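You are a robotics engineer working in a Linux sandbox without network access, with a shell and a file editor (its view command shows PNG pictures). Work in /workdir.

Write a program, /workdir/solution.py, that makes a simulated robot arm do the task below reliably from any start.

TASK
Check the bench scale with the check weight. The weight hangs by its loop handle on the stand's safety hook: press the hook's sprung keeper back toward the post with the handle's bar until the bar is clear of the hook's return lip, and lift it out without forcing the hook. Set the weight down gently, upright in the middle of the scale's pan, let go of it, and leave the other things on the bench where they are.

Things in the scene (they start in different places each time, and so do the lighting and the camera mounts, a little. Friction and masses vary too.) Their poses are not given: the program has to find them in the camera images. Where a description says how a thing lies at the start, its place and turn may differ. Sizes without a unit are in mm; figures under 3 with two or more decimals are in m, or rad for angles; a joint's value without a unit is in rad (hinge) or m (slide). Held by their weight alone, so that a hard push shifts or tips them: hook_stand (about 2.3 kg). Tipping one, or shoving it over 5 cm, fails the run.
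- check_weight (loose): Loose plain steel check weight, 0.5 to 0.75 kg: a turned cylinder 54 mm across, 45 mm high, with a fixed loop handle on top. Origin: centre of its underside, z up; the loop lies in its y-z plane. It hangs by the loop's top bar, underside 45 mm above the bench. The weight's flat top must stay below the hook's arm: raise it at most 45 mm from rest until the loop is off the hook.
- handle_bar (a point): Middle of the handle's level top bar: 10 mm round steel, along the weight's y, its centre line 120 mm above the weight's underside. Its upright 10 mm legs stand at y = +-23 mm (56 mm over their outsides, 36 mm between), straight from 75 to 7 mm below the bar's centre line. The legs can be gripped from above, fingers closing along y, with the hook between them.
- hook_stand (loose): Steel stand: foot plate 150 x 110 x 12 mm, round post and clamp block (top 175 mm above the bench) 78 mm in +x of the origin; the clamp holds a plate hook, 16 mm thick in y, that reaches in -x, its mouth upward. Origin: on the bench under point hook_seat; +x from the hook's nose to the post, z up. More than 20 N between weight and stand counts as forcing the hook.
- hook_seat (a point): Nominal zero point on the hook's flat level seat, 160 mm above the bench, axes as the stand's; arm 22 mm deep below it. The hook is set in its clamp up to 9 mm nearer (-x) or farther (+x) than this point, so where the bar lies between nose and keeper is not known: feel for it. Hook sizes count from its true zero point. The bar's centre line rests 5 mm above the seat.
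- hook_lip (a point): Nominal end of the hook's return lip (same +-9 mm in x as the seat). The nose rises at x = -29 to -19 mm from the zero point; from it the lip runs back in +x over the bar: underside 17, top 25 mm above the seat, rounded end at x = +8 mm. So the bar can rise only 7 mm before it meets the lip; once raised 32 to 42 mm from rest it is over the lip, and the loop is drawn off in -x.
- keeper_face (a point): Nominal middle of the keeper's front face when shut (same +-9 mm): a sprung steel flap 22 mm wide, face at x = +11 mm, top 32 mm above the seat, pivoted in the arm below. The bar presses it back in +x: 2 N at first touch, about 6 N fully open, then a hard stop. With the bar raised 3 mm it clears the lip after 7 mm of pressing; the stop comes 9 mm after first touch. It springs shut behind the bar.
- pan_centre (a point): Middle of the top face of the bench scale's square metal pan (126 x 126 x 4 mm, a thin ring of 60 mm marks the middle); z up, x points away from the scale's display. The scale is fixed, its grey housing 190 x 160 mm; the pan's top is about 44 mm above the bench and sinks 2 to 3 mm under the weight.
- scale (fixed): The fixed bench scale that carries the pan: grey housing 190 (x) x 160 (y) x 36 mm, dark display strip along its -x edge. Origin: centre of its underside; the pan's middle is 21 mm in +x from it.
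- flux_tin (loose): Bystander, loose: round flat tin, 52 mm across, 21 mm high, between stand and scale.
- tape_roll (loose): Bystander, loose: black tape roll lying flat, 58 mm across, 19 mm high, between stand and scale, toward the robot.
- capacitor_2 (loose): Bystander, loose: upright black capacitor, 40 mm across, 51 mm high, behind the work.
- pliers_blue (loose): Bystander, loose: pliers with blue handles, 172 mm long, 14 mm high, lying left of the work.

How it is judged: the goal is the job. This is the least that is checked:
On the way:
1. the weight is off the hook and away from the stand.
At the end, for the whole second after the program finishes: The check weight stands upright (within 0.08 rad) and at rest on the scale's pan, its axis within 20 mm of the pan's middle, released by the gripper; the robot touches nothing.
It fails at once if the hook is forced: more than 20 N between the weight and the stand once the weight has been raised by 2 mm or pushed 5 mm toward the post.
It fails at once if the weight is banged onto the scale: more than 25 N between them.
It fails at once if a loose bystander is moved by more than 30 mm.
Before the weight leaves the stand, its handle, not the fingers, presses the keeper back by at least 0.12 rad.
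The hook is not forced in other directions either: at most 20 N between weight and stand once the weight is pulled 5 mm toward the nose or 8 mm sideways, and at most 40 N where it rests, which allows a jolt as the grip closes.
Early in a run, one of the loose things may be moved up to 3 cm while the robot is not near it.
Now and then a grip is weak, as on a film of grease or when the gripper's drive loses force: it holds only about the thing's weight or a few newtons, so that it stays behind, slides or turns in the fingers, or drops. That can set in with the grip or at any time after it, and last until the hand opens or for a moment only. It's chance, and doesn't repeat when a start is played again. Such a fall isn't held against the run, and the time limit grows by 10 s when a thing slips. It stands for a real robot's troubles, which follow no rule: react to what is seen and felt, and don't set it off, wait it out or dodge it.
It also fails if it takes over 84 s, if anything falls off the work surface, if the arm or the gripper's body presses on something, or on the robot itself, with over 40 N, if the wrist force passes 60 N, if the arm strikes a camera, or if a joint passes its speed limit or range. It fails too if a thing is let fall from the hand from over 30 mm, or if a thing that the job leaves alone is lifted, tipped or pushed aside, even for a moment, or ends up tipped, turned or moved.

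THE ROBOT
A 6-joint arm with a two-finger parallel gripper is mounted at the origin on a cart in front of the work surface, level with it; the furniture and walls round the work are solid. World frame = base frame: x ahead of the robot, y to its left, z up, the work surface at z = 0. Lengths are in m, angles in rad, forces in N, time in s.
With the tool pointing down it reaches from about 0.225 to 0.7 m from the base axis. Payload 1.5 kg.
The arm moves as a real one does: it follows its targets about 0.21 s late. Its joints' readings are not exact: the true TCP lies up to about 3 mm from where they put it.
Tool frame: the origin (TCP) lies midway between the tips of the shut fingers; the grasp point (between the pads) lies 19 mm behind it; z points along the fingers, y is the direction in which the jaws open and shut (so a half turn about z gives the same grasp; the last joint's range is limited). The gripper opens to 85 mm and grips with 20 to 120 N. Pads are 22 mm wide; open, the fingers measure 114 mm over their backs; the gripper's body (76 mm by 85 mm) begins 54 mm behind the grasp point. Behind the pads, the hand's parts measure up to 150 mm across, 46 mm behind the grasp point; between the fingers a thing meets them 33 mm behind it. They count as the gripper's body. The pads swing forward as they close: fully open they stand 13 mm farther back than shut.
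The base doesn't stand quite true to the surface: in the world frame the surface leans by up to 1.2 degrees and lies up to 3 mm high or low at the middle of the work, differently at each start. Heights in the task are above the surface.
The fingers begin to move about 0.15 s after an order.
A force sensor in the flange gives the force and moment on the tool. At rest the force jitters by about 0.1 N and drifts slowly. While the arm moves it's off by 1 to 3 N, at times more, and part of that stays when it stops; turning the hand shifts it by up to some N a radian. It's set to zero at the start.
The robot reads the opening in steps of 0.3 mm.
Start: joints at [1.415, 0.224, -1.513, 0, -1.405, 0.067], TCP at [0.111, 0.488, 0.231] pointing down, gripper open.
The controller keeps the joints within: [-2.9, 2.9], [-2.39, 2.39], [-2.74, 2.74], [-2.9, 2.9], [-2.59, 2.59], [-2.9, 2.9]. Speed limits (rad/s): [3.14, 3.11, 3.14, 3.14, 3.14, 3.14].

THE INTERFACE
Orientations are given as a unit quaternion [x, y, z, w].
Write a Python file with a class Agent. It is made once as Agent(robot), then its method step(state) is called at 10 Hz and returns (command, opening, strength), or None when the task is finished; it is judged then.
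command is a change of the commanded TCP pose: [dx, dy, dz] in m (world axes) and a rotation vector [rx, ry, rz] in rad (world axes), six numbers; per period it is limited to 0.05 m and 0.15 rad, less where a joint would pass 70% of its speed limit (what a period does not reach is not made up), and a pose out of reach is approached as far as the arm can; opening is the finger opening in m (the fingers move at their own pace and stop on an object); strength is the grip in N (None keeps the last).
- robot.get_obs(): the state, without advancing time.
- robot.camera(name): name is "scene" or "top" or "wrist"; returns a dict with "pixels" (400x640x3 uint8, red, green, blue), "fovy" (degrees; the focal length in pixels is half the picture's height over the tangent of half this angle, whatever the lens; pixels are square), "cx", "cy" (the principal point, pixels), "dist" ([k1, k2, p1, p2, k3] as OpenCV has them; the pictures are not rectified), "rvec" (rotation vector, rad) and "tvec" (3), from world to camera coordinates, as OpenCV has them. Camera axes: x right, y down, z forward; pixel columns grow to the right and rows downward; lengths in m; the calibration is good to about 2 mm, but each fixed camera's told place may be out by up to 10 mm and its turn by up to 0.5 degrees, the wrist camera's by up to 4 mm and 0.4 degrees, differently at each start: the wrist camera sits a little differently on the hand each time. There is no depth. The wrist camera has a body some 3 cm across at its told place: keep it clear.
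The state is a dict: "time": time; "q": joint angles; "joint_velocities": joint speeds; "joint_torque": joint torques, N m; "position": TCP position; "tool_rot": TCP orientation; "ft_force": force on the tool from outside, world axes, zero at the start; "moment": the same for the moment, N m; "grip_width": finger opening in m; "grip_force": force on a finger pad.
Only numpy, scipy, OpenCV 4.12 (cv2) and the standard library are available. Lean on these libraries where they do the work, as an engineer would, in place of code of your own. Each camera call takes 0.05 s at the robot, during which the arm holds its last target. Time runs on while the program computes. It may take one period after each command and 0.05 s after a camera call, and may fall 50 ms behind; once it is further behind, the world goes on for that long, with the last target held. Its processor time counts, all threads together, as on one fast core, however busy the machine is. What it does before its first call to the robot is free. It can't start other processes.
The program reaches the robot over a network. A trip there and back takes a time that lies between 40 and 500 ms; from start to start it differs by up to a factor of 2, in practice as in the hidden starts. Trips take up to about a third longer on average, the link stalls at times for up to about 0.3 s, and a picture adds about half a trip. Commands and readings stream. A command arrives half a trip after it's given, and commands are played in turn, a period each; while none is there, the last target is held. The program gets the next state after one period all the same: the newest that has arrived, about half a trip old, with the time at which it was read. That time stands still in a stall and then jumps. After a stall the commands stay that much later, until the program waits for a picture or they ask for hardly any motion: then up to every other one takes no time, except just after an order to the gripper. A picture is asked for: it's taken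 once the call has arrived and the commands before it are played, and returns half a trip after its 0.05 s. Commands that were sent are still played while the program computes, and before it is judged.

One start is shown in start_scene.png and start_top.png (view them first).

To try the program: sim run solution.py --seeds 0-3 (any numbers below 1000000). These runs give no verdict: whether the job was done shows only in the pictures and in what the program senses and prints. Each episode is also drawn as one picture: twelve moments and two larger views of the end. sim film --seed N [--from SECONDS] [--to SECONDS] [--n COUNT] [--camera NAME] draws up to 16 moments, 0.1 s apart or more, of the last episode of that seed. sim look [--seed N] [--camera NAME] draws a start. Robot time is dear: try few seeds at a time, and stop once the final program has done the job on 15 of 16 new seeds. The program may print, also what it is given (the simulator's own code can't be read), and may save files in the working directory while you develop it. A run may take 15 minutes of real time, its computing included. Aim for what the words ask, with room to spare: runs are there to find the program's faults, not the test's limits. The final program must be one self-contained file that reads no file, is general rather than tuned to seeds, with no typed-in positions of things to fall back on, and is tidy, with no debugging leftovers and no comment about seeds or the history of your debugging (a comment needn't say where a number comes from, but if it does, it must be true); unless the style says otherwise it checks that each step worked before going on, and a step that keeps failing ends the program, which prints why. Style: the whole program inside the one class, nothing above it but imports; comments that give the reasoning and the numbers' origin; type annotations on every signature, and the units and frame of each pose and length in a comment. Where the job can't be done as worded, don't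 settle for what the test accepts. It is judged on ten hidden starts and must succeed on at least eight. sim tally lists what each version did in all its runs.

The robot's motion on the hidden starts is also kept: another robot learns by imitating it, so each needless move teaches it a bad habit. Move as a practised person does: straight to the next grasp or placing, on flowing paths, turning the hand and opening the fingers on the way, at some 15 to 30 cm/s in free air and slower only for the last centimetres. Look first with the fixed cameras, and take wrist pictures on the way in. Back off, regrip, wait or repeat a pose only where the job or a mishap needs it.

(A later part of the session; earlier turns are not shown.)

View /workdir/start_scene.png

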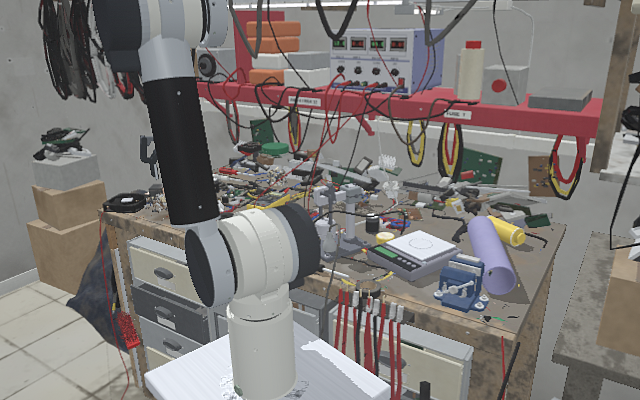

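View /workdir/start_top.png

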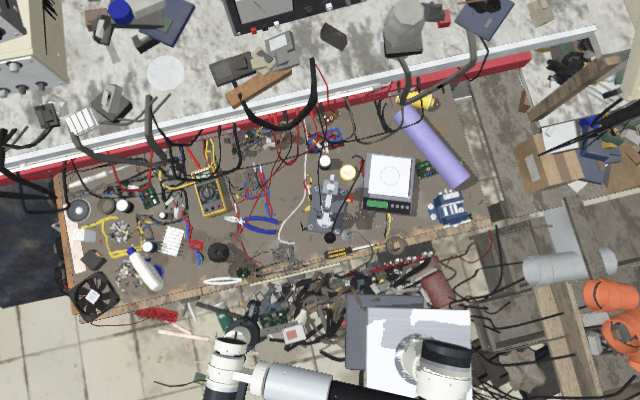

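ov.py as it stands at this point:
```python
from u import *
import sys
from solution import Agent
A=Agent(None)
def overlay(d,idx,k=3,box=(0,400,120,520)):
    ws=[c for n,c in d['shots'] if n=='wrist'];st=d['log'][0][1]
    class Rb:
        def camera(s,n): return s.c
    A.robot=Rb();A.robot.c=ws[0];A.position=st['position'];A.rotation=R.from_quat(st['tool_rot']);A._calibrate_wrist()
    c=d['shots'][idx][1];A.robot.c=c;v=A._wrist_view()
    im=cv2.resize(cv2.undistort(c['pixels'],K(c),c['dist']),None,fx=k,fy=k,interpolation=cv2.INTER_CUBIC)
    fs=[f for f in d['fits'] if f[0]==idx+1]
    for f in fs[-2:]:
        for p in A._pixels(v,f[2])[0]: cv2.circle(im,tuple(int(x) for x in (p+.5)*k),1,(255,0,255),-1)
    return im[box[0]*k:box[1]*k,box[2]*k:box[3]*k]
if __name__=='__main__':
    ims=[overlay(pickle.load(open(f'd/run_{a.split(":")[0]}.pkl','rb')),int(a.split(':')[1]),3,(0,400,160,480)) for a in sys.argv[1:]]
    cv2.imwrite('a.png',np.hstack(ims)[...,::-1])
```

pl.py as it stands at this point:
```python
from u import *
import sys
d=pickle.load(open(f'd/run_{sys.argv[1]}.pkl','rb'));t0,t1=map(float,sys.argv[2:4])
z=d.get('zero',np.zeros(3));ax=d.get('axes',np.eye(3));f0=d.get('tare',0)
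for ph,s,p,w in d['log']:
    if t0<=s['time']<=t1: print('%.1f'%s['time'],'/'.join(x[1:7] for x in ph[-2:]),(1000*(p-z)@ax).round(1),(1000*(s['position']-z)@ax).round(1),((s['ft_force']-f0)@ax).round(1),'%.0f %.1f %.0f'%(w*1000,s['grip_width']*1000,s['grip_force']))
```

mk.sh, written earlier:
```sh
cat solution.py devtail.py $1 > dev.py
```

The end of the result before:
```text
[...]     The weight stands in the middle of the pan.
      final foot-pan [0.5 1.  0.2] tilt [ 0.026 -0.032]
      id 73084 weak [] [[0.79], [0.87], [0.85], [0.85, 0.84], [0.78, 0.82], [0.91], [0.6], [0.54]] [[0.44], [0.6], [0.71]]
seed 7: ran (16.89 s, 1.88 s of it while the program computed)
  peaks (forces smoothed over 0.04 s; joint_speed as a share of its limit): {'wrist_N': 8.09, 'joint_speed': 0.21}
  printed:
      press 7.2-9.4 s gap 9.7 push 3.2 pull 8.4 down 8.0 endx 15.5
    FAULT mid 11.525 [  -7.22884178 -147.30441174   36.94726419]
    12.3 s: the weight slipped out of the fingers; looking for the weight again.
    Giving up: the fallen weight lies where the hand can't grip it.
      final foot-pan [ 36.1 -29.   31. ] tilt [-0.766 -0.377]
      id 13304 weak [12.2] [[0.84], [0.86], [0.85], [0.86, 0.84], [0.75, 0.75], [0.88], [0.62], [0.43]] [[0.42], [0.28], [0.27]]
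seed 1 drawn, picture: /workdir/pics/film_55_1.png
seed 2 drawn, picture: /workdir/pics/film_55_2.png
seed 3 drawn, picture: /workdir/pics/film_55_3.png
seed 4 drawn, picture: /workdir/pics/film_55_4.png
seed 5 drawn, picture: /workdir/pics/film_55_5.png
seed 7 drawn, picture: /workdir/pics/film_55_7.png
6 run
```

```bash
cd /workdir; mkdir -p d/f4; cp d/run_* d/f4/; python3 - <<'E'
from ov import *
L=[('85939',4),('13304',4),('66172',-1),('92788',-1),('73084',-1),('32618',-1)]
ims=[overlay(pickle.load(open(f'd/f4/run_{a}.pkl','rb')),i,1,(0,400,0,640)) for a,i in L]
cv2.imwrite('a.png',np.vstack([np.hstack(ims[i*3:i*3+3]) for i in range(2)])[...,::-1])
E
python3 pl.py 73084 17 33 | awk 'NR%3==0'
```

View /workdir/a.png

View /workdir/pics/film_55_1.png

```text
17.2 close_/move [-77.6 109.9  44. ] [-71.3 133.3  74.5] [ 2.5 -2.6 -0.8] 29 85.0 0
17.5 close_/move [-80.8  98.9  20.1] [-77.1 117.2  58.9] [ 1.9 -3.8  0.2] 29 85.0 0
17.8 close_/move [-83.2  91.3  -7.1] [-80.7 104.7  37. ] [ 0.3 -3.3 -1.3] 29 85.0 0
18.1 close_/move [-84.6  87.1 -37.4] [-83.2  95.6  11.6] [ 1.  -4.3 -0.6] 29 85.0 0
18.4 close_/move [-85.1  86.  -60.8] [-84.6  89.9 -16.9] [ 1.  -5.1 -1.1] 29 85.0 0
20.2 pick_u/move [-84.3  91.5 -70.1] [-85.1  86.2 -61.9] [-3.6 -3.6 -0.8] 18 85.0 0
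20.5 pick_u/move [-81.8 107.2 -91.4] [-83.5  86.  -63.4] [-0.3 -5.3 -1.3] 18 72.9 0
20.8 pick_u/move [ -80.1  118.  -106.2] [-82.4  98.4 -80.2] [-0.5 -5.9 -2.7] 18 28.8 0
21.1 pick_u/creep [ -80.1  118.  -106.2] [ -80.7  114.  -100.1] [ 0.4 -5.5 -1.6] 18 28.1 0
21.4 pick_u/creep [ -79.6  119.9 -108.8] [ -80.1  118.  -105.3] [ 0.3 -5.8 -1.2] 18 28.1 0
21.7 pick_u/creep [ -79.2  121.2 -110.5] [ -79.8  119.3 -107. ] [-0.  -5.9 -1.6] 18 28.1 0
22.0 pick_u/creep [ -78.9  122.6 -112.5] [ -79.7  120.7 -109. ] [-0.1 -5.9 -1.9] 18 28.1 0
22.3 pick_u/creep [ -78.4  124.3 -114.7] [ -79.6  122.3 -111.3] [-0.1 -5.2 -2. ] 18 28.1 0
22.6 pick_u/creep [ -78.   125.8 -116.8] [ -79.4  123.8 -113.5] [-0.6 -5.9 -2. ] 18 28.1 0
22.9 pick_u/creep [ -77.6  127.4 -118.9] [ -79.3  125.4 -115.7] [-0.2 -5.7 -2.1] 18 28.1 0
23.2 pick_u/creep [ -77.2  128.8 -120.9] [ -77.9  126.9 -117.4] [-0.8 -6.1 -2.3] 18 28.1 0
23.5 grip/hold [ -77.   129.7 -122.1] [ -77.4  128.4 -119.4] [-0.7 -6.1 -0.8] -8 28.1 0
23.8 grip/hold [ -77.   129.7 -122.1] [ -76.1  130.1 -119.8] [-2.1 -8.7 10.1] -8 28.1 6
24.1 pick_u/move [ -76.9  129.8 -111.5] [ -74.8  130.9 -119.5] [-1.3 -6.2 12.5] -8 8.7 39
24.4 pick_u/move [-76.5 130.2 -77.7] [ -74.9  130.9 -119.4] [-3.4 -5.5  6.5] -8 7.3 75
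24.7 pick_u/move [-76.2 130.6 -43.9] [-75.2 130.  -95. ] [-0.1 -6.  -9.7] -8 7.3 68
25.0 pick_u/move [-75.9 130.8 -22.1] [-78.3 131.  -62.1] [-0.6 -5.6 -9.4] -8 7.3 68
25.3 pick_u/move [-68.2 143.8 -19.6] [-75.8 131.1 -29.7] [-0.5 -5.4 -9.1] -8 7.3 68
25.6 pick_u/move [-51.5 171.8 -14.1] [-75.6 136.2 -21.6] [-0.9 -5.6 -9.5] -8 7.3 68
25.9 pick_u/move [-36.2 197.6  -9.1] [-63.1 157.7 -17.6] [ 0.1 -5.4 -9.3] -8 7.3 68
26.2 pick_u/move [-22.6 220.4  -4.7] [-46.8 184.3  -8.8] [-1.  -4.4 -7.3] -8 7.3 68
26.5 pick_u/move [-11.  239.8  -0.9] [-30.  209.3  -3.5] [ 0.2 -3.8 -9.2] -8 7.3 68
26.8 pick_u/move [ -1.7 255.3   2.1] [-17.6 231.    0.6] [ 0.5 -3.  -7.8] -8 7.3 68
27.1 pick_u/move [  4.9 266.5   4.3] [ -7.1 249.    4. ] [ 1.1 -3.2 -7.8] -8 7.3 68
27.4 pick_u/move [  8.7 272.8   5.5] [  0.9 262.8   6.4] [-0.4 -0.8 -7.6] -8 7.3 68
27.7 pick_u/move [  9.6 274.3   5.8] [  6.3 271.8   7.7] [-0.9 -0.5 -6.5] -8 7.3 68
28.3 set_do/move [ 10.  273.5  -5.1] [  9.6 275.2   6.8] [-0.4  1.2 -8.3] -8 7.3 68
28.6 set_do/move [ 10.7 271.8 -29.7] [ 10.  274.5   5.2] [-1.6  1.9 -6.9] -8 7.3 68
28.9 set_do/creep [ 10.7 271.8 -32.5] [ 10.2 274.9 -16.5] [-1.1  1.6 -7.8] -8 7.3 68
29.2 set_do/creep [ 10.7 271.7 -34.2] [ 10.4 273.  -30.8] [-0.5  1.4 -7.3] -8 7.3 68
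29.5 set_do/creep [ 10.7 271.7 -36. ] [ 10.9 272.2 -32.1] [-1.   1.6 -7.3] -8 7.3 68
29.8 let_go/hold [ 10.7 271.7 -36.7] [ 11.3 272.2 -33.7] [-2.3  1.9 -1.8] 29 7.3 68
30.1 check_/move [  9.4 273.6 -34.9] [ 11.1 272.  -35.4] [-0.7  1.6  0.1] 29 21.2 0
30.4 check_/move [ -8.7 300.6  -9.2] [ 11.1 272.  -35.7] [-0.8  1.5 -0.1] 29 38.9 0
30.7 check_/move [-20.  317.3   6.7] [  2.2 281.2 -28. ] [ 0.6  1.2 -1.4] 29 38.9 0
```

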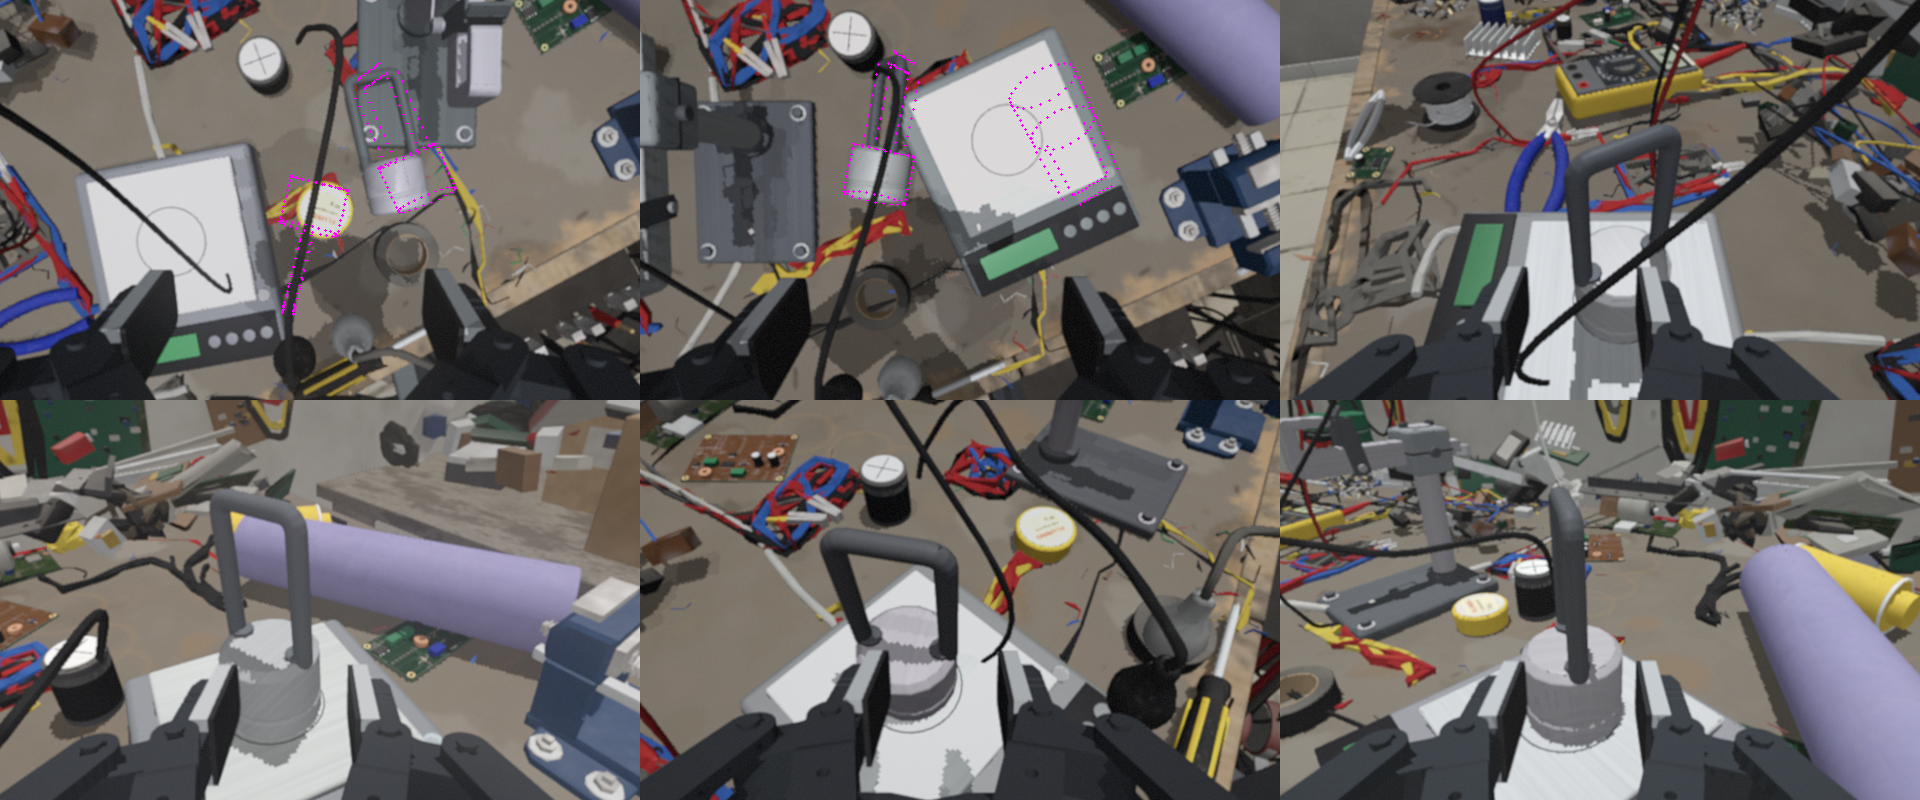

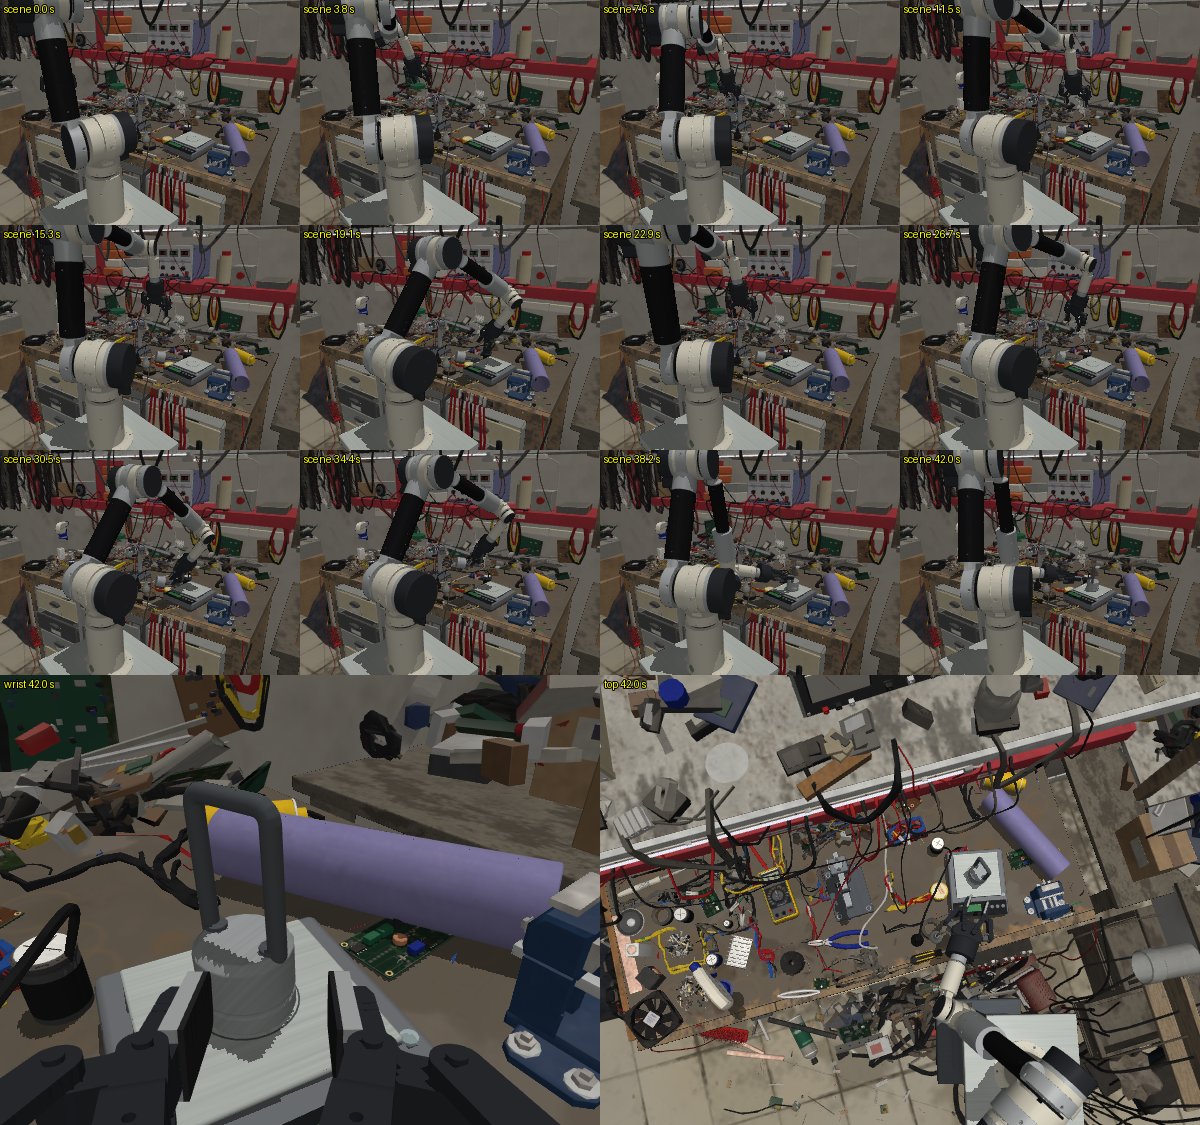

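```bash
cd /workdir && wc solution.py && sed -n 1,420p solution.py
```

```bash
cd /workdir && sed -n 420,800p solution.py
```

```bash
cd /workdir && sed -n '800,$p' solution.py; sim tally; cat devtail.py mk.sh fault.py
```

```text
 1112  8370 65518 solution.py
from __future__ import annotations

from dataclasses import dataclass, field
from typing import Any, Callable, Generator, Iterator, Sequence

import cv2
import numpy as np
from scipy.interpolate import BSpline
from scipy.optimize import least_squares
from scipy.spatial.transform import Rotation, Slerp


class Agent:
    """Takes the check weight off its safety hook and stands it on the scale's pan.

    Things are found by fitting edge models to the pictures: roughly in the top camera, then
    finely in the wrist camera on the way in. The job itself is a generator that yields one
    command a period.

    Poses are in the world frame, in m and rad, unless a comment says otherwise. Shapes are
    typed in mm in their own frame; sizes that the task doesn't give were measured in wrist
    pictures. An edge model has one row a sample: point (3, m), tangent (3), the radius by which
    the edge is rounded (m) and its kind. Seen from the camera, the inside lies to the left of
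    the tangent.

    A "layout" describes the stand and what hangs on it: the stand's origin (0:3, world) and its
    roll, pitch and yaw (3:6); the hook's setting in its clamp (6); the bar's middle in the
    stand's x and y (7:9) and its height above rest (9); the loop's turn against the stand (10).
    """

    Command = tuple[np.ndarray, float, float]
    Steps = Generator[Command, None, Any]
    Pose = tuple[np.ndarray, np.ndarray]  # origin (m) and rotation matrix, world frame
    Box = tuple[np.ndarray, np.ndarray, Sequence[float], Sequence[float]]  # pose, corners (mm)

    class Mishap(Exception):
        """A step didn't work, and the job has to be taken up again from a fresh look."""

    class Defeat(Exception):
        """The job can't go on."""

    @dataclass
    class View:
        """An undistorted picture with its camera's pose."""

        tone: np.ndarray  # per pixel: log brightness and log blue-to-red ratio
        focal: float  # pixels
        centre: np.ndarray  # principal point, pixels
        rot: np.ndarray  # world axes to camera axes
        eye: np.ndarray  # camera's place, m, world
        hand: Agent.Pose | None = None  # the TCP's pose when a wrist picture was taken
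        fields: dict[float, list[np.ndarray]] = field(default_factory=dict)

    # Edge kinds: any contrast, lighter inside, or bluer inside (steel on the brown bench).
    ANY, LIGHTER, BLUER = 0, 1, 2

    PERIOD = 0.1  # s
    ATTEMPTS = 5
    UP = np.array([0.0, 0.0, 1.0])

    # The fingers span the whole loop, or a single leg of a toppled weight (m).
    LOOP, LEG = 0.056, 0.010
    # Openings beyond that span (m): after letting go, on the way in, and as the grip's target.
    # The last is no narrower than a firm grip needs: should the loop slip, the fingers then
    # neither clamp the hook nor twist the loop far.
    OPEN, READY, SHUT = 0.029, 0.018, -0.008
    # A good grip reads up to 3.6 mm under the span, as the pads give. Below SLID the fingertips
    # have slid up onto the loop's bends, and below EMPTY the weight is gone (m).
    TOUCHING, SLID, EMPTY = 0.002, -0.0045, -0.0065
    SOFT, FIRM = 30.0, 70.0  # N
    # The hand leans back by LEAN (rad): its camera then looks straight down on the hook.
    LEAN = 0.25
    FRONT_LEAN = 0.5  # rad; shows the hook from the front, ahead of most of the hanging leads
    # The bar lies DEPTH (m) behind the TCP along the fingers. The hand meets things 52 mm behind
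    # the TCP and the hook stands up to 27 mm over the bar, which leaves 3 mm.
    DEPTH = 0.022
    SINK = 0.001  # m by which the squeezing pads carry the loop toward the fingertips

    BAR_REST = 0.165  # m, bar above the bench while it lies on the seat
    BAR_HEIGHT = 0.120  # m, bar above the weight's underside
    PAN_HEIGHT = 0.044  # m above the bench
    TOUCH = 0.006  # m, the bar's x from the hook's zero point when it meets the keeper
    CLEAR = 0.037  # m, middle of the 32 to 42 mm rise at which the loop is drawn off
    # The bar's way round the lip, as x from the hook's zero point and rise from rest (m). The
    # lip's end is a 4 mm round, which the 5 mm bar touches within 9 mm of (4, 16) mm; the way
    # keeps 11 mm from there. Rising while pressing lengthens the lever on the keeper and so
    # lowers the force: the stand was seen to slide at 4.5 N, before the keeper's stop.
    ROUND_THE_LIP = np.array(
        [[7, 3.5], [10, 5.8], [12.3, 8.3], [14, 11.5], [15.3, 16], [15.5, 19]]) / 1000

    # How far each entry of a layout is expected to differ from its first guess (m or rad).
    SPREAD = np.array([0.01, 0.01, 0.005, 0.012, 0.012, 0.05, 0.005, 0.005, 0.003, 1e-4, 0.05])

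    # The arm: each joint's axis and the link after it (m), fitted to the robot's own joint and
    # TCP readings. The tool frame is the last link's, half turned about z.
    AXES = np.array([[0, 0, 1], [0, 1, 0], [0, -1, 0], [0, 0, 1], [0, -1, 0], [0, 0, 1]], float)
    LINKS = np.array([[0, 0.0126, 0.2616], [0, 0, 0.3573], [0, 0, 0.4254], [0, -0.0459, 0],
                      [0, 0, 0], [0, 0, 0.3084]])
    RANGES = np.array([2.9, 2.39, 2.74, 2.9, 2.59, 2.9])  # rad

    def __init__(self, robot: Any) -> None:
        self.robot = robot
        self.history: list[dict] = []  # every state so far, the newest last
        self.position = np.zeros(3)  # commanded TCP position, m, world
        self.rotation = Rotation.identity()  # commanded TCP orientation, world
        self.span = self.LOOP  # m across what the fingers take
        self.opening, self.strength = self.OPEN, self.SOFT  # m beyond the span; N
        self.holding = False
        self.grasp: Agent.Pose = (np.zeros(3), np.eye(3))  # the held loop, tool frame
        self.tare = np.zeros(3)  # force on the empty hand just before the grip, N, world
        self.layout = np.zeros(11)
        self.pan: Agent.Pose = (np.zeros(3), np.eye(3))  # middle of the pan's top
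        self.pan_measured = False  # whether the wrist camera has seen it
        self.mount: Agent.Pose = (np.zeros(3), np.eye(3))  # told wrist camera, tool frame
        self.mount_error = np.zeros(3)  # true minus told wrist camera place, m, tool frame
        self.last_held = np.zeros(3)  # where the TCP last had the weight, m, world
        self._build_models()
        self.job = self._job()

    def step(self, state: dict) -> Command | None:
        if not self.history:
            self.position = np.array(state["position"], float)
            self.rotation = Rotation.from_quat(state["tool_rot"])
        self.history.append(state)
        try:
            return next(self.job, None)
        except self.Defeat as reason:
            print(f"Giving up: {reason}.")
            return None

    # ------------------------------------------------------------------ the job

    def _job(self) -> Steps:
        self._look_from_top()
        self._calibrate_wrist()
        yield from self._sight_stand()
        fallen: Agent.Pose | None = None  # the loop's pose after a fall off the hook
        for _ in range(self.ATTEMPTS):
            try:
                yield from (self._take_off_hook() if fallen is None else self._pick_up(fallen))
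                yield from self._set_down()
                yield from self._check_result()
                break
            except self.Mishap as mishap:
                print(f"{self.state['time']:.1f} s: {mishap}; looking for the weight again.")
                fallen = yield from self._recover()
                if fallen is not None and self._is_placed(fallen):
                    break
        else:
            raise self.Defeat(f"the weight wasn't on the pan after {self.ATTEMPTS} attempts")
        print("The weight stands in the middle of the pan.")

    def _sight_stand(self) -> Steps:
        """Flies in to just above the loop, with a picture from the front and one from above."""
        # Leads hang from the shelf; if they spoil the pictures, another side is tried.
        for aside in (0.0, -0.05, 0.05):  # m, stand frame
            origin, axes = self._frames(self.layout)[0]
            front = yield from self._survey(origin + aside * axes[:, 1], self.FRONT_LEAN)
            if not (self._fit_stand([front], search=True) and self._fit_hanging([front])):
                self._look_from_top()
                continue
            if (yield from self._hover_at_hook(front)):
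                return
        raise self.Defeat("the stand and its weight can't be made out in the wrist pictures")

    def _survey(self, spot: np.ndarray, lean: float) -> Steps:
        """Returns a wrist picture of a spot on the bench (m, world), the hand at lean (rad)."""
        yaw = self.layout[5]
        way = [spot + [-0.045 * np.cos(yaw), -0.045 * np.sin(yaw), 0.25]]
        rise = way[0][2] - self.position[2]
        if rise > 0.04:  # the fingers are below the top of the stand, so they back out first
            way.insert(0, self.position - self.rotation.apply([0, 0, rise]))
        yield from self._move(way, self._hand(yaw, lean), 0.3)
        return self._wrist_view()

    def _hover_at_hook(self, front: View, slipped: bool = False) -> Steps:
        """Moves over the loop and refines the layout; returns whether both pictures agree."""
        bar, hand = self._frames(self.layout)[2][0], self._hand_at_hook()
        yield from self._move([bar - hand.apply([0, 0, 0.045])], hand)
        views = [front, self._wrist_view()]
        return self._fit_stand(views) and self._fit_hanging(views, slipped)

    def _hand_at_hook(self) -> Rotation:
        """The hand's turn for the hanging loop; beyond 0.6 rad a pad would meet the keeper."""
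        return self._hand(self.layout[5] + np.clip(self.layout[10], -0.6, 0.6), self.LEAN)

    def _grip(self, loop: Pose) -> Steps:
        """Shuts the fingers, which are already in place, on the loop at this pose."""
        tool = self.rotation.as_matrix()
        self.grasp = ((loop[0] - self.position) @ tool + [0, 0, self.SINK], tool.T @ loop[1])
        self.last_held = loop[0]
        # The pads swing forward as they squeeze and so press the weight down. A soft grip keeps
        # that small; the full grip comes once the weight is lifted.
        self.opening, self.strength = self.SHUT, self.SOFT
        yield from self._hold(30, lambda: self._slack() < self.TOUCHING)
        if not self.EMPTY < self._slack() < self.TOUCHING:
            raise self.Mishap("the fingers didn't shut on the loop")
        self.holding = True
        untouched = [s["ft_force"] for s in self.history if s["grip_width"] > self.span + 0.008]
        self.tare = np.median(untouched[-3:], axis=0)

    def _take_off_hook(self) -> Steps:
        """Grips the loop and works it past the lip, off the hook and over to the pan."""
        layout, hand = self.layout, self._hand_at_hook()
        _, (hook, axes), loop = self._frames(layout)
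        # What the hand doesn't follow of a twist makes the 46 mm between the legs' axes look less.
        self.span = self.LEG + 0.046 * abs(hand.apply([0, 1, 0]) @ loop[1][:, 1])
        self.opening = self.READY
        yield from self._move([loop[0] + hand.apply([0, 0, self.DEPTH])], hand, 0.1)
        yield from self._hold(1)  # the fingers would otherwise be there before the arm
        yield from self._grip(loop)
        start = np.array([layout[7] - layout[6], layout[9]])  # the bar's x and rise, m, hook frame
        # The lift also sets the bar square to the hook and in its middle. zero is the TCP's
        # place for such a bar at rest on the hook's zero point.
        square = Rotation.from_euler("z", -layout[10]) * hand
        zero = hook + self.BAR_REST * axes[:, 2] - square.apply(self.grasp[0])
        # The joints stick for the first 4 or 5 mm after turning back, so the lift asks for 6 of
        # the 7 mm there are. The bar mustn't be dragged along while it is pressed onto the seat.
        for nudge in ([0.001, 0, 0.006], [0.003, 0, 0.0075]):
            yield from self._move([zero + axes @ np.add([start[0], 0, start[1]], nudge)], square)
            if (yield from self._hold(10, lambda: (self._force(2) - self.tare)[2] < 2.0)):
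                break
        else:
            raise self.Mishap("the bar didn't come off its seat")
        self.strength = self.FIRM
        if start[1] < 0.010:
            yield from self._press_keeper(zero, axes)
        yield from self._draw_off(zero, axes)

    def _press_keeper(self, zero: np.ndarray, axes: np.ndarray) -> Steps:
        """Presses the keeper back with the bar and feels the way round the lip's end.

        zero is the TCP's place (m, world) for a bar at rest on the hook's zero point, and axes
        are the stand's.
        """
        # Once the joints are free the target drops to half the room, or the bar would overshoot.
        start = np.array([(self.position - zero) @ axes[:, 0], 0.003])
        ahead = self.ROUND_THE_LIP[self.ROUND_THE_LIP[:, 0] > start[0] + 0.002]
        corners = np.vstack([start, ahead])
        marks = np.r_[0, np.cumsum(np.linalg.norm(np.diff(corners, axis=0), axis=1))]
        along = np.linspace(0, marks[-1], 200)
        way = np.c_[np.interp(along, marks, corners[:, 0]), np.interp(along, marks, corners[:, 1])]
        done, extra, felt = 0.0, 0.0, False  # m along the way; m added in x by feel
        trail = [zero + axes @ [start[0], 0, start[1]]]
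        trouble = "the bar didn't get past the lip"
        for _ in range(100):
            bar = ((self.state["position"] - zero) @ axes)[::2] - [extra, 0]
            reached = along[np.linalg.norm(way - bar, axis=1).argmin()]
            push, _, pull = (self.tare - self._force(2)) @ axes  # N, hand on weight
            felt |= push > 1.5 and bar[0] > self.TOUCH - 0.004  # the keeper starts at 2 N
            if self._slack() < self.SLID or max(s["grip_force"] for s in self.history[-6:]) < 10:
                trouble = "the grip is slipping"
                break
            if extra > 0.012 or push > 12 or pull > 20:
                break
            if felt and done >= along[-1]:
                return
            # The keeper is farther than it looked, or the bar has met the lip (the weight alone
            # pulls with 7.4 N at most): stop rising and go on toward the post.
            if (not felt and bar[0] > self.TOUCH + 0.002) or pull > 12:
                extra += 0.0005
            else:
                # Readings come late, so the target may lead the arm by only a few mm. At the
                # stiffness of arm and grip, some 3 N/mm, that bounds the force of any contact.
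                lead = 0.005 + np.clip(self.TOUCH - bar[0], 0, 0.004)
                if len(trail) > 6 and np.linalg.norm(trail[-1] - trail[-6]) < 0.001:
                    lead += 0.002  # a joint sticks
                done = max(done, min(done + 0.002, reached + lead, along[-1]))
            x, rise = (np.interp(done, along, c) for c in way.T)
            trail.append(zero + axes @ [x + extra, 0, rise])
            yield from self._order(trail[-1], self.rotation)
        # The weight is lowered the way it came, short of the seat in case it hangs lower now.
        for position in trail[::-2]:
            if (position - zero) @ axes[:, 2] > 0.006:
                yield from self._order(position, self.rotation)
        raise self.Mishap(trouble)

    def _draw_off(self, zero: np.ndarray, axes: np.ndarray) -> Steps:
        """One sweep: up out of the hook's mouth, back over the nose and round to the pan."""
        x, _, rise = (self.position - zero) @ axes  # the bar, in m from its rest on the zero point
        goal = self._tcp_over_pan(self.rotation, self.grasp)
        end = (goal - zero) @ axes
        # The fingers are level with the hook and reach 17 mm ahead of the bar. Turning 65 mm
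        # behind the zero point and 90 mm to the side keeps them over 10 mm from the nose.
        corner = np.array([-0.065, np.sign(end[1]) * 0.09, self.CLEAR])
        way = [([x + 0.001, 0, (rise + self.CLEAR) / 2], 0.05), ([x, 0, self.CLEAR], 0.05),
               ([-0.025, 0, self.CLEAR], 0.10), ([corner[0], 0, self.CLEAR], 0.12), (corner, 0.2),
               ([*(corner + 3 * end)[:2] / 4, self.CLEAR], 0.25), (end, 0.2)]
        yield from self._move([zero + axes @ point for point, _ in way], None,
                              [speed for _, speed in way])

    def _set_down(self) -> Steps:
        """Looks at the pan and the held weight, lowers until the pan takes the load, lets go."""
        for aside in ([-0.04, 0, 0.02], [0, 0.04, 0], None):  # m, world; if a lead is in the way
            view = self._wrist_view()
            held = self._fit_held(view)
            # A toppled weight, held aslant, hides most of the pan, but that was measured before.
            if (self.pan_measured and self.span == self.LEG
                    or self._fit_pan(view, self._weight_solids(held)) or self.pan_measured):
                break
            if aside is None:
                raise self.Defeat("the pan can't be made out under the weight")
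            yield from self._move([self.position + aside])
        tcp, tool = view.hand
        self.grasp = ((held[0] - tcp) @ tool, tool.T @ held[1])
        # Should the weight have turned in the fingers, the hand turns to bring it upright.
        right = Rotation.align_vectors([self.UP], [self.rotation.apply(self.grasp[1][:, 2])])[0]
        hand = right * self.rotation if right.magnitude() > 0.05 else self.rotation
        touch = self._tcp_over_pan(hand, self.grasp, 0.0)
        yield from self._move([touch + 0.012 * self.UP, touch + 0.004 * self.UP], hand, [0.1, 0.05])
        hanging = np.median([s["ft_force"][2] for s in self.history[-8:]])

        def borne() -> bool:
            # The lightest weight is 4.9 N. Above the pan, less than 7 N may be the sensor's error.
            there = self.state["position"][2] < touch[2] + 0.004
            return self._force(2)[2] - hanging > (3.0 if there else 7.0)

        if not (yield from self._creep(touch - 0.018 * self.UP, borne)):
            raise self.Mishap("the pan didn't take the weight")
        yield from self._let_go()

    def _let_go(self) -> Steps:
        self.holding, self.opening = False, self.OPEN
        if not (yield from self._hold(30, lambda: self._slack() > 0.006)):
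            raise self.Defeat("the fingers don't open")

    def _check_result(self) -> Steps:
        """Lifts the hand clear and checks in a picture that the weight stands as it should."""
        expected = self._held_pose((self.position, self.rotation.as_matrix()))
        yield from self._move([self.position - self.rotation.apply([0, 0, 0.07])])
        view = self._wrist_view()
        loop, share = self._fit_loose([view], self._search_near(view, expected, 0.02), self.weight)
        if share < 0.45 or not self._is_placed(loop):
            raise self.Mishap("the weight isn't seen in the middle of the pan")

    def _is_placed(self, loop: Pose) -> bool:
        """Whether the weight stands on the pan within 12 mm of its middle (20 are allowed)."""
        off = loop[0] - self.BAR_HEIGHT * loop[1][:, 2] - self.pan[0]
        return bool(loop[1][2, 2] > 0.98 and np.hypot(*off[:2]) < 0.012 and abs(off[2]) < 0.02)

    # ------------------------------------------------------------------ after a slip

    def _recover(self) -> Steps:
        """Lets go and finds the weight; returns the loop's pose, or None if it is on the hook."""
        yield from self._let_go()
        origin, axes = self._frames(self.layout)[0]
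        x, y, _ = (self.last_held - origin) @ axes
        if x > -0.06 and abs(y) < 0.04:
            front = yield from self._survey(origin, self.FRONT_LEAN)
            if (self._fit_stand([front], search=True) and self._fit_hanging([front], slipped=True)
                    and (yield from self._hover_at_hook(front, slipped=True))):
                return None
        below = self._on_bench(self.last_held)
        # It may have bounced or rolled, or a finger may hide it: a second look goes wider.
        for spot, reach in ((below, 0.12), (below - 0.05 * axes[:, 0], 0.2)):
            above = yield from self._survey(spot, self.LEAN)
            self._fit_pan(above, [])  # if it is in sight: the grip may pass close by the scale
            loop = self._search_fallen(above, below, reach)
            loop = yield from self._close_in(above, loop)
            if loop is not None:
                return loop
        raise self.Defeat("the weight can't be found")

    def _close_in(self, view: View, loop: Pose | None) -> Steps:
        """Approaches a weight seen in a view; returns its loop's pose once two pictures agree."""
        for _ in range(3):  # a toppled weight may still be rolling
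            if loop is None:
                break
            tcp, hand, _, _ = self._plan_pick_up(loop)
            yield from self._move(self._way_down(tcp, hand), hand, 0.2)
            close = self._wrist_view()
            fit = self._refit_fallen(view, close, loop)
            if fit is not None and np.linalg.norm(fit[0] - loop[0]) < 0.012:
                return fit
            view, loop = close, fit
        return None

    def _on_bench(self, point: np.ndarray) -> np.ndarray:
        """The place on the bench below a point (m, world)."""
        origin, axes = self._frames(self.layout)[0]
        return point - ((point - origin) @ axes[:, 2]) * self.UP

    def _way_down(self, tcp: np.ndarray, hand: Rotation) -> list[np.ndarray]:
        """Points (m, world) from the present height to 65 mm short of a grip along the fingers."""
        hover = tcp - hand.apply([0, 0, 0.065])
        return [np.r_[hover[:2], max(self.position[2], hover[2])], hover]

    def _pick_up(self, loop: Pose) -> Steps:
        """Grips a fallen weight and carries it over the pan, turning it upright on the way."""
        tcp, hand, lift, upright = self._plan_pick_up(loop)
        if (hand * self.rotation.inv()).magnitude() > 0.25:  # the closer look changed the plan
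            yield from self._move([self.position + 0.1 * self.UP, *self._way_down(tcp, hand)], hand)
        self.span, self.opening = self.LOOP if self._stands(loop) else self.LEG, self.READY
        yield from self._move([tcp - hand.apply([0, 0, 0.02])], hand, 0.1)
        # Something unseen may lie under a finger, so the rest of the way is felt.
        free = self._force(5)
        if (yield from self._creep(tcp, lambda: np.linalg.norm(self._force(2) - free) > 6)):
            yield from self._move([self.state["position"] - hand.apply([0, 0, 0.002])])
        yield from self._grip(loop)
        self.strength = self.FIRM
        yield from self._move([self.position + lift * self.UP], None, 0.12)
        goal = self._tcp_over_pan(upright, self.grasp, 0.04)
        yield from self._move([np.r_[goal[:2], max(goal[2], self.position[2])], goal], upright, 0.2)

    def _plan_pick_up(self, loop: Pose) -> tuple[np.ndarray, Rotation, float, Rotation]:
        """Chooses a grip on a fallen weight that the arm can take and bring to the pan.

        Returns the TCP's place (m, world) and turn for the grip, the lift after it (m), and the
        turn that holds the weight upright over the pan.
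        """
        body = self._hand_points(self.LOOP if self._stands(loop) else self.LEG)
        for tcp, hand, angle in self._grips(loop):
            # The last 8 mm may be blocked: they are felt for, and a shallower pinch will do.
            short = tcp - hand.apply([0, 0, 0.0 if self._stands(loop) else 0.008])
            joints = self._trace([self.position, *self._way_down(tcp, hand), short],
                                 [self.rotation, hand, hand, hand], self.state["q"], body)
            if joints is None:
                continue
            tool = hand.as_matrix()
            grasp = ((loop[0] - tcp) @ tool, tool.T @ loop[1])
```

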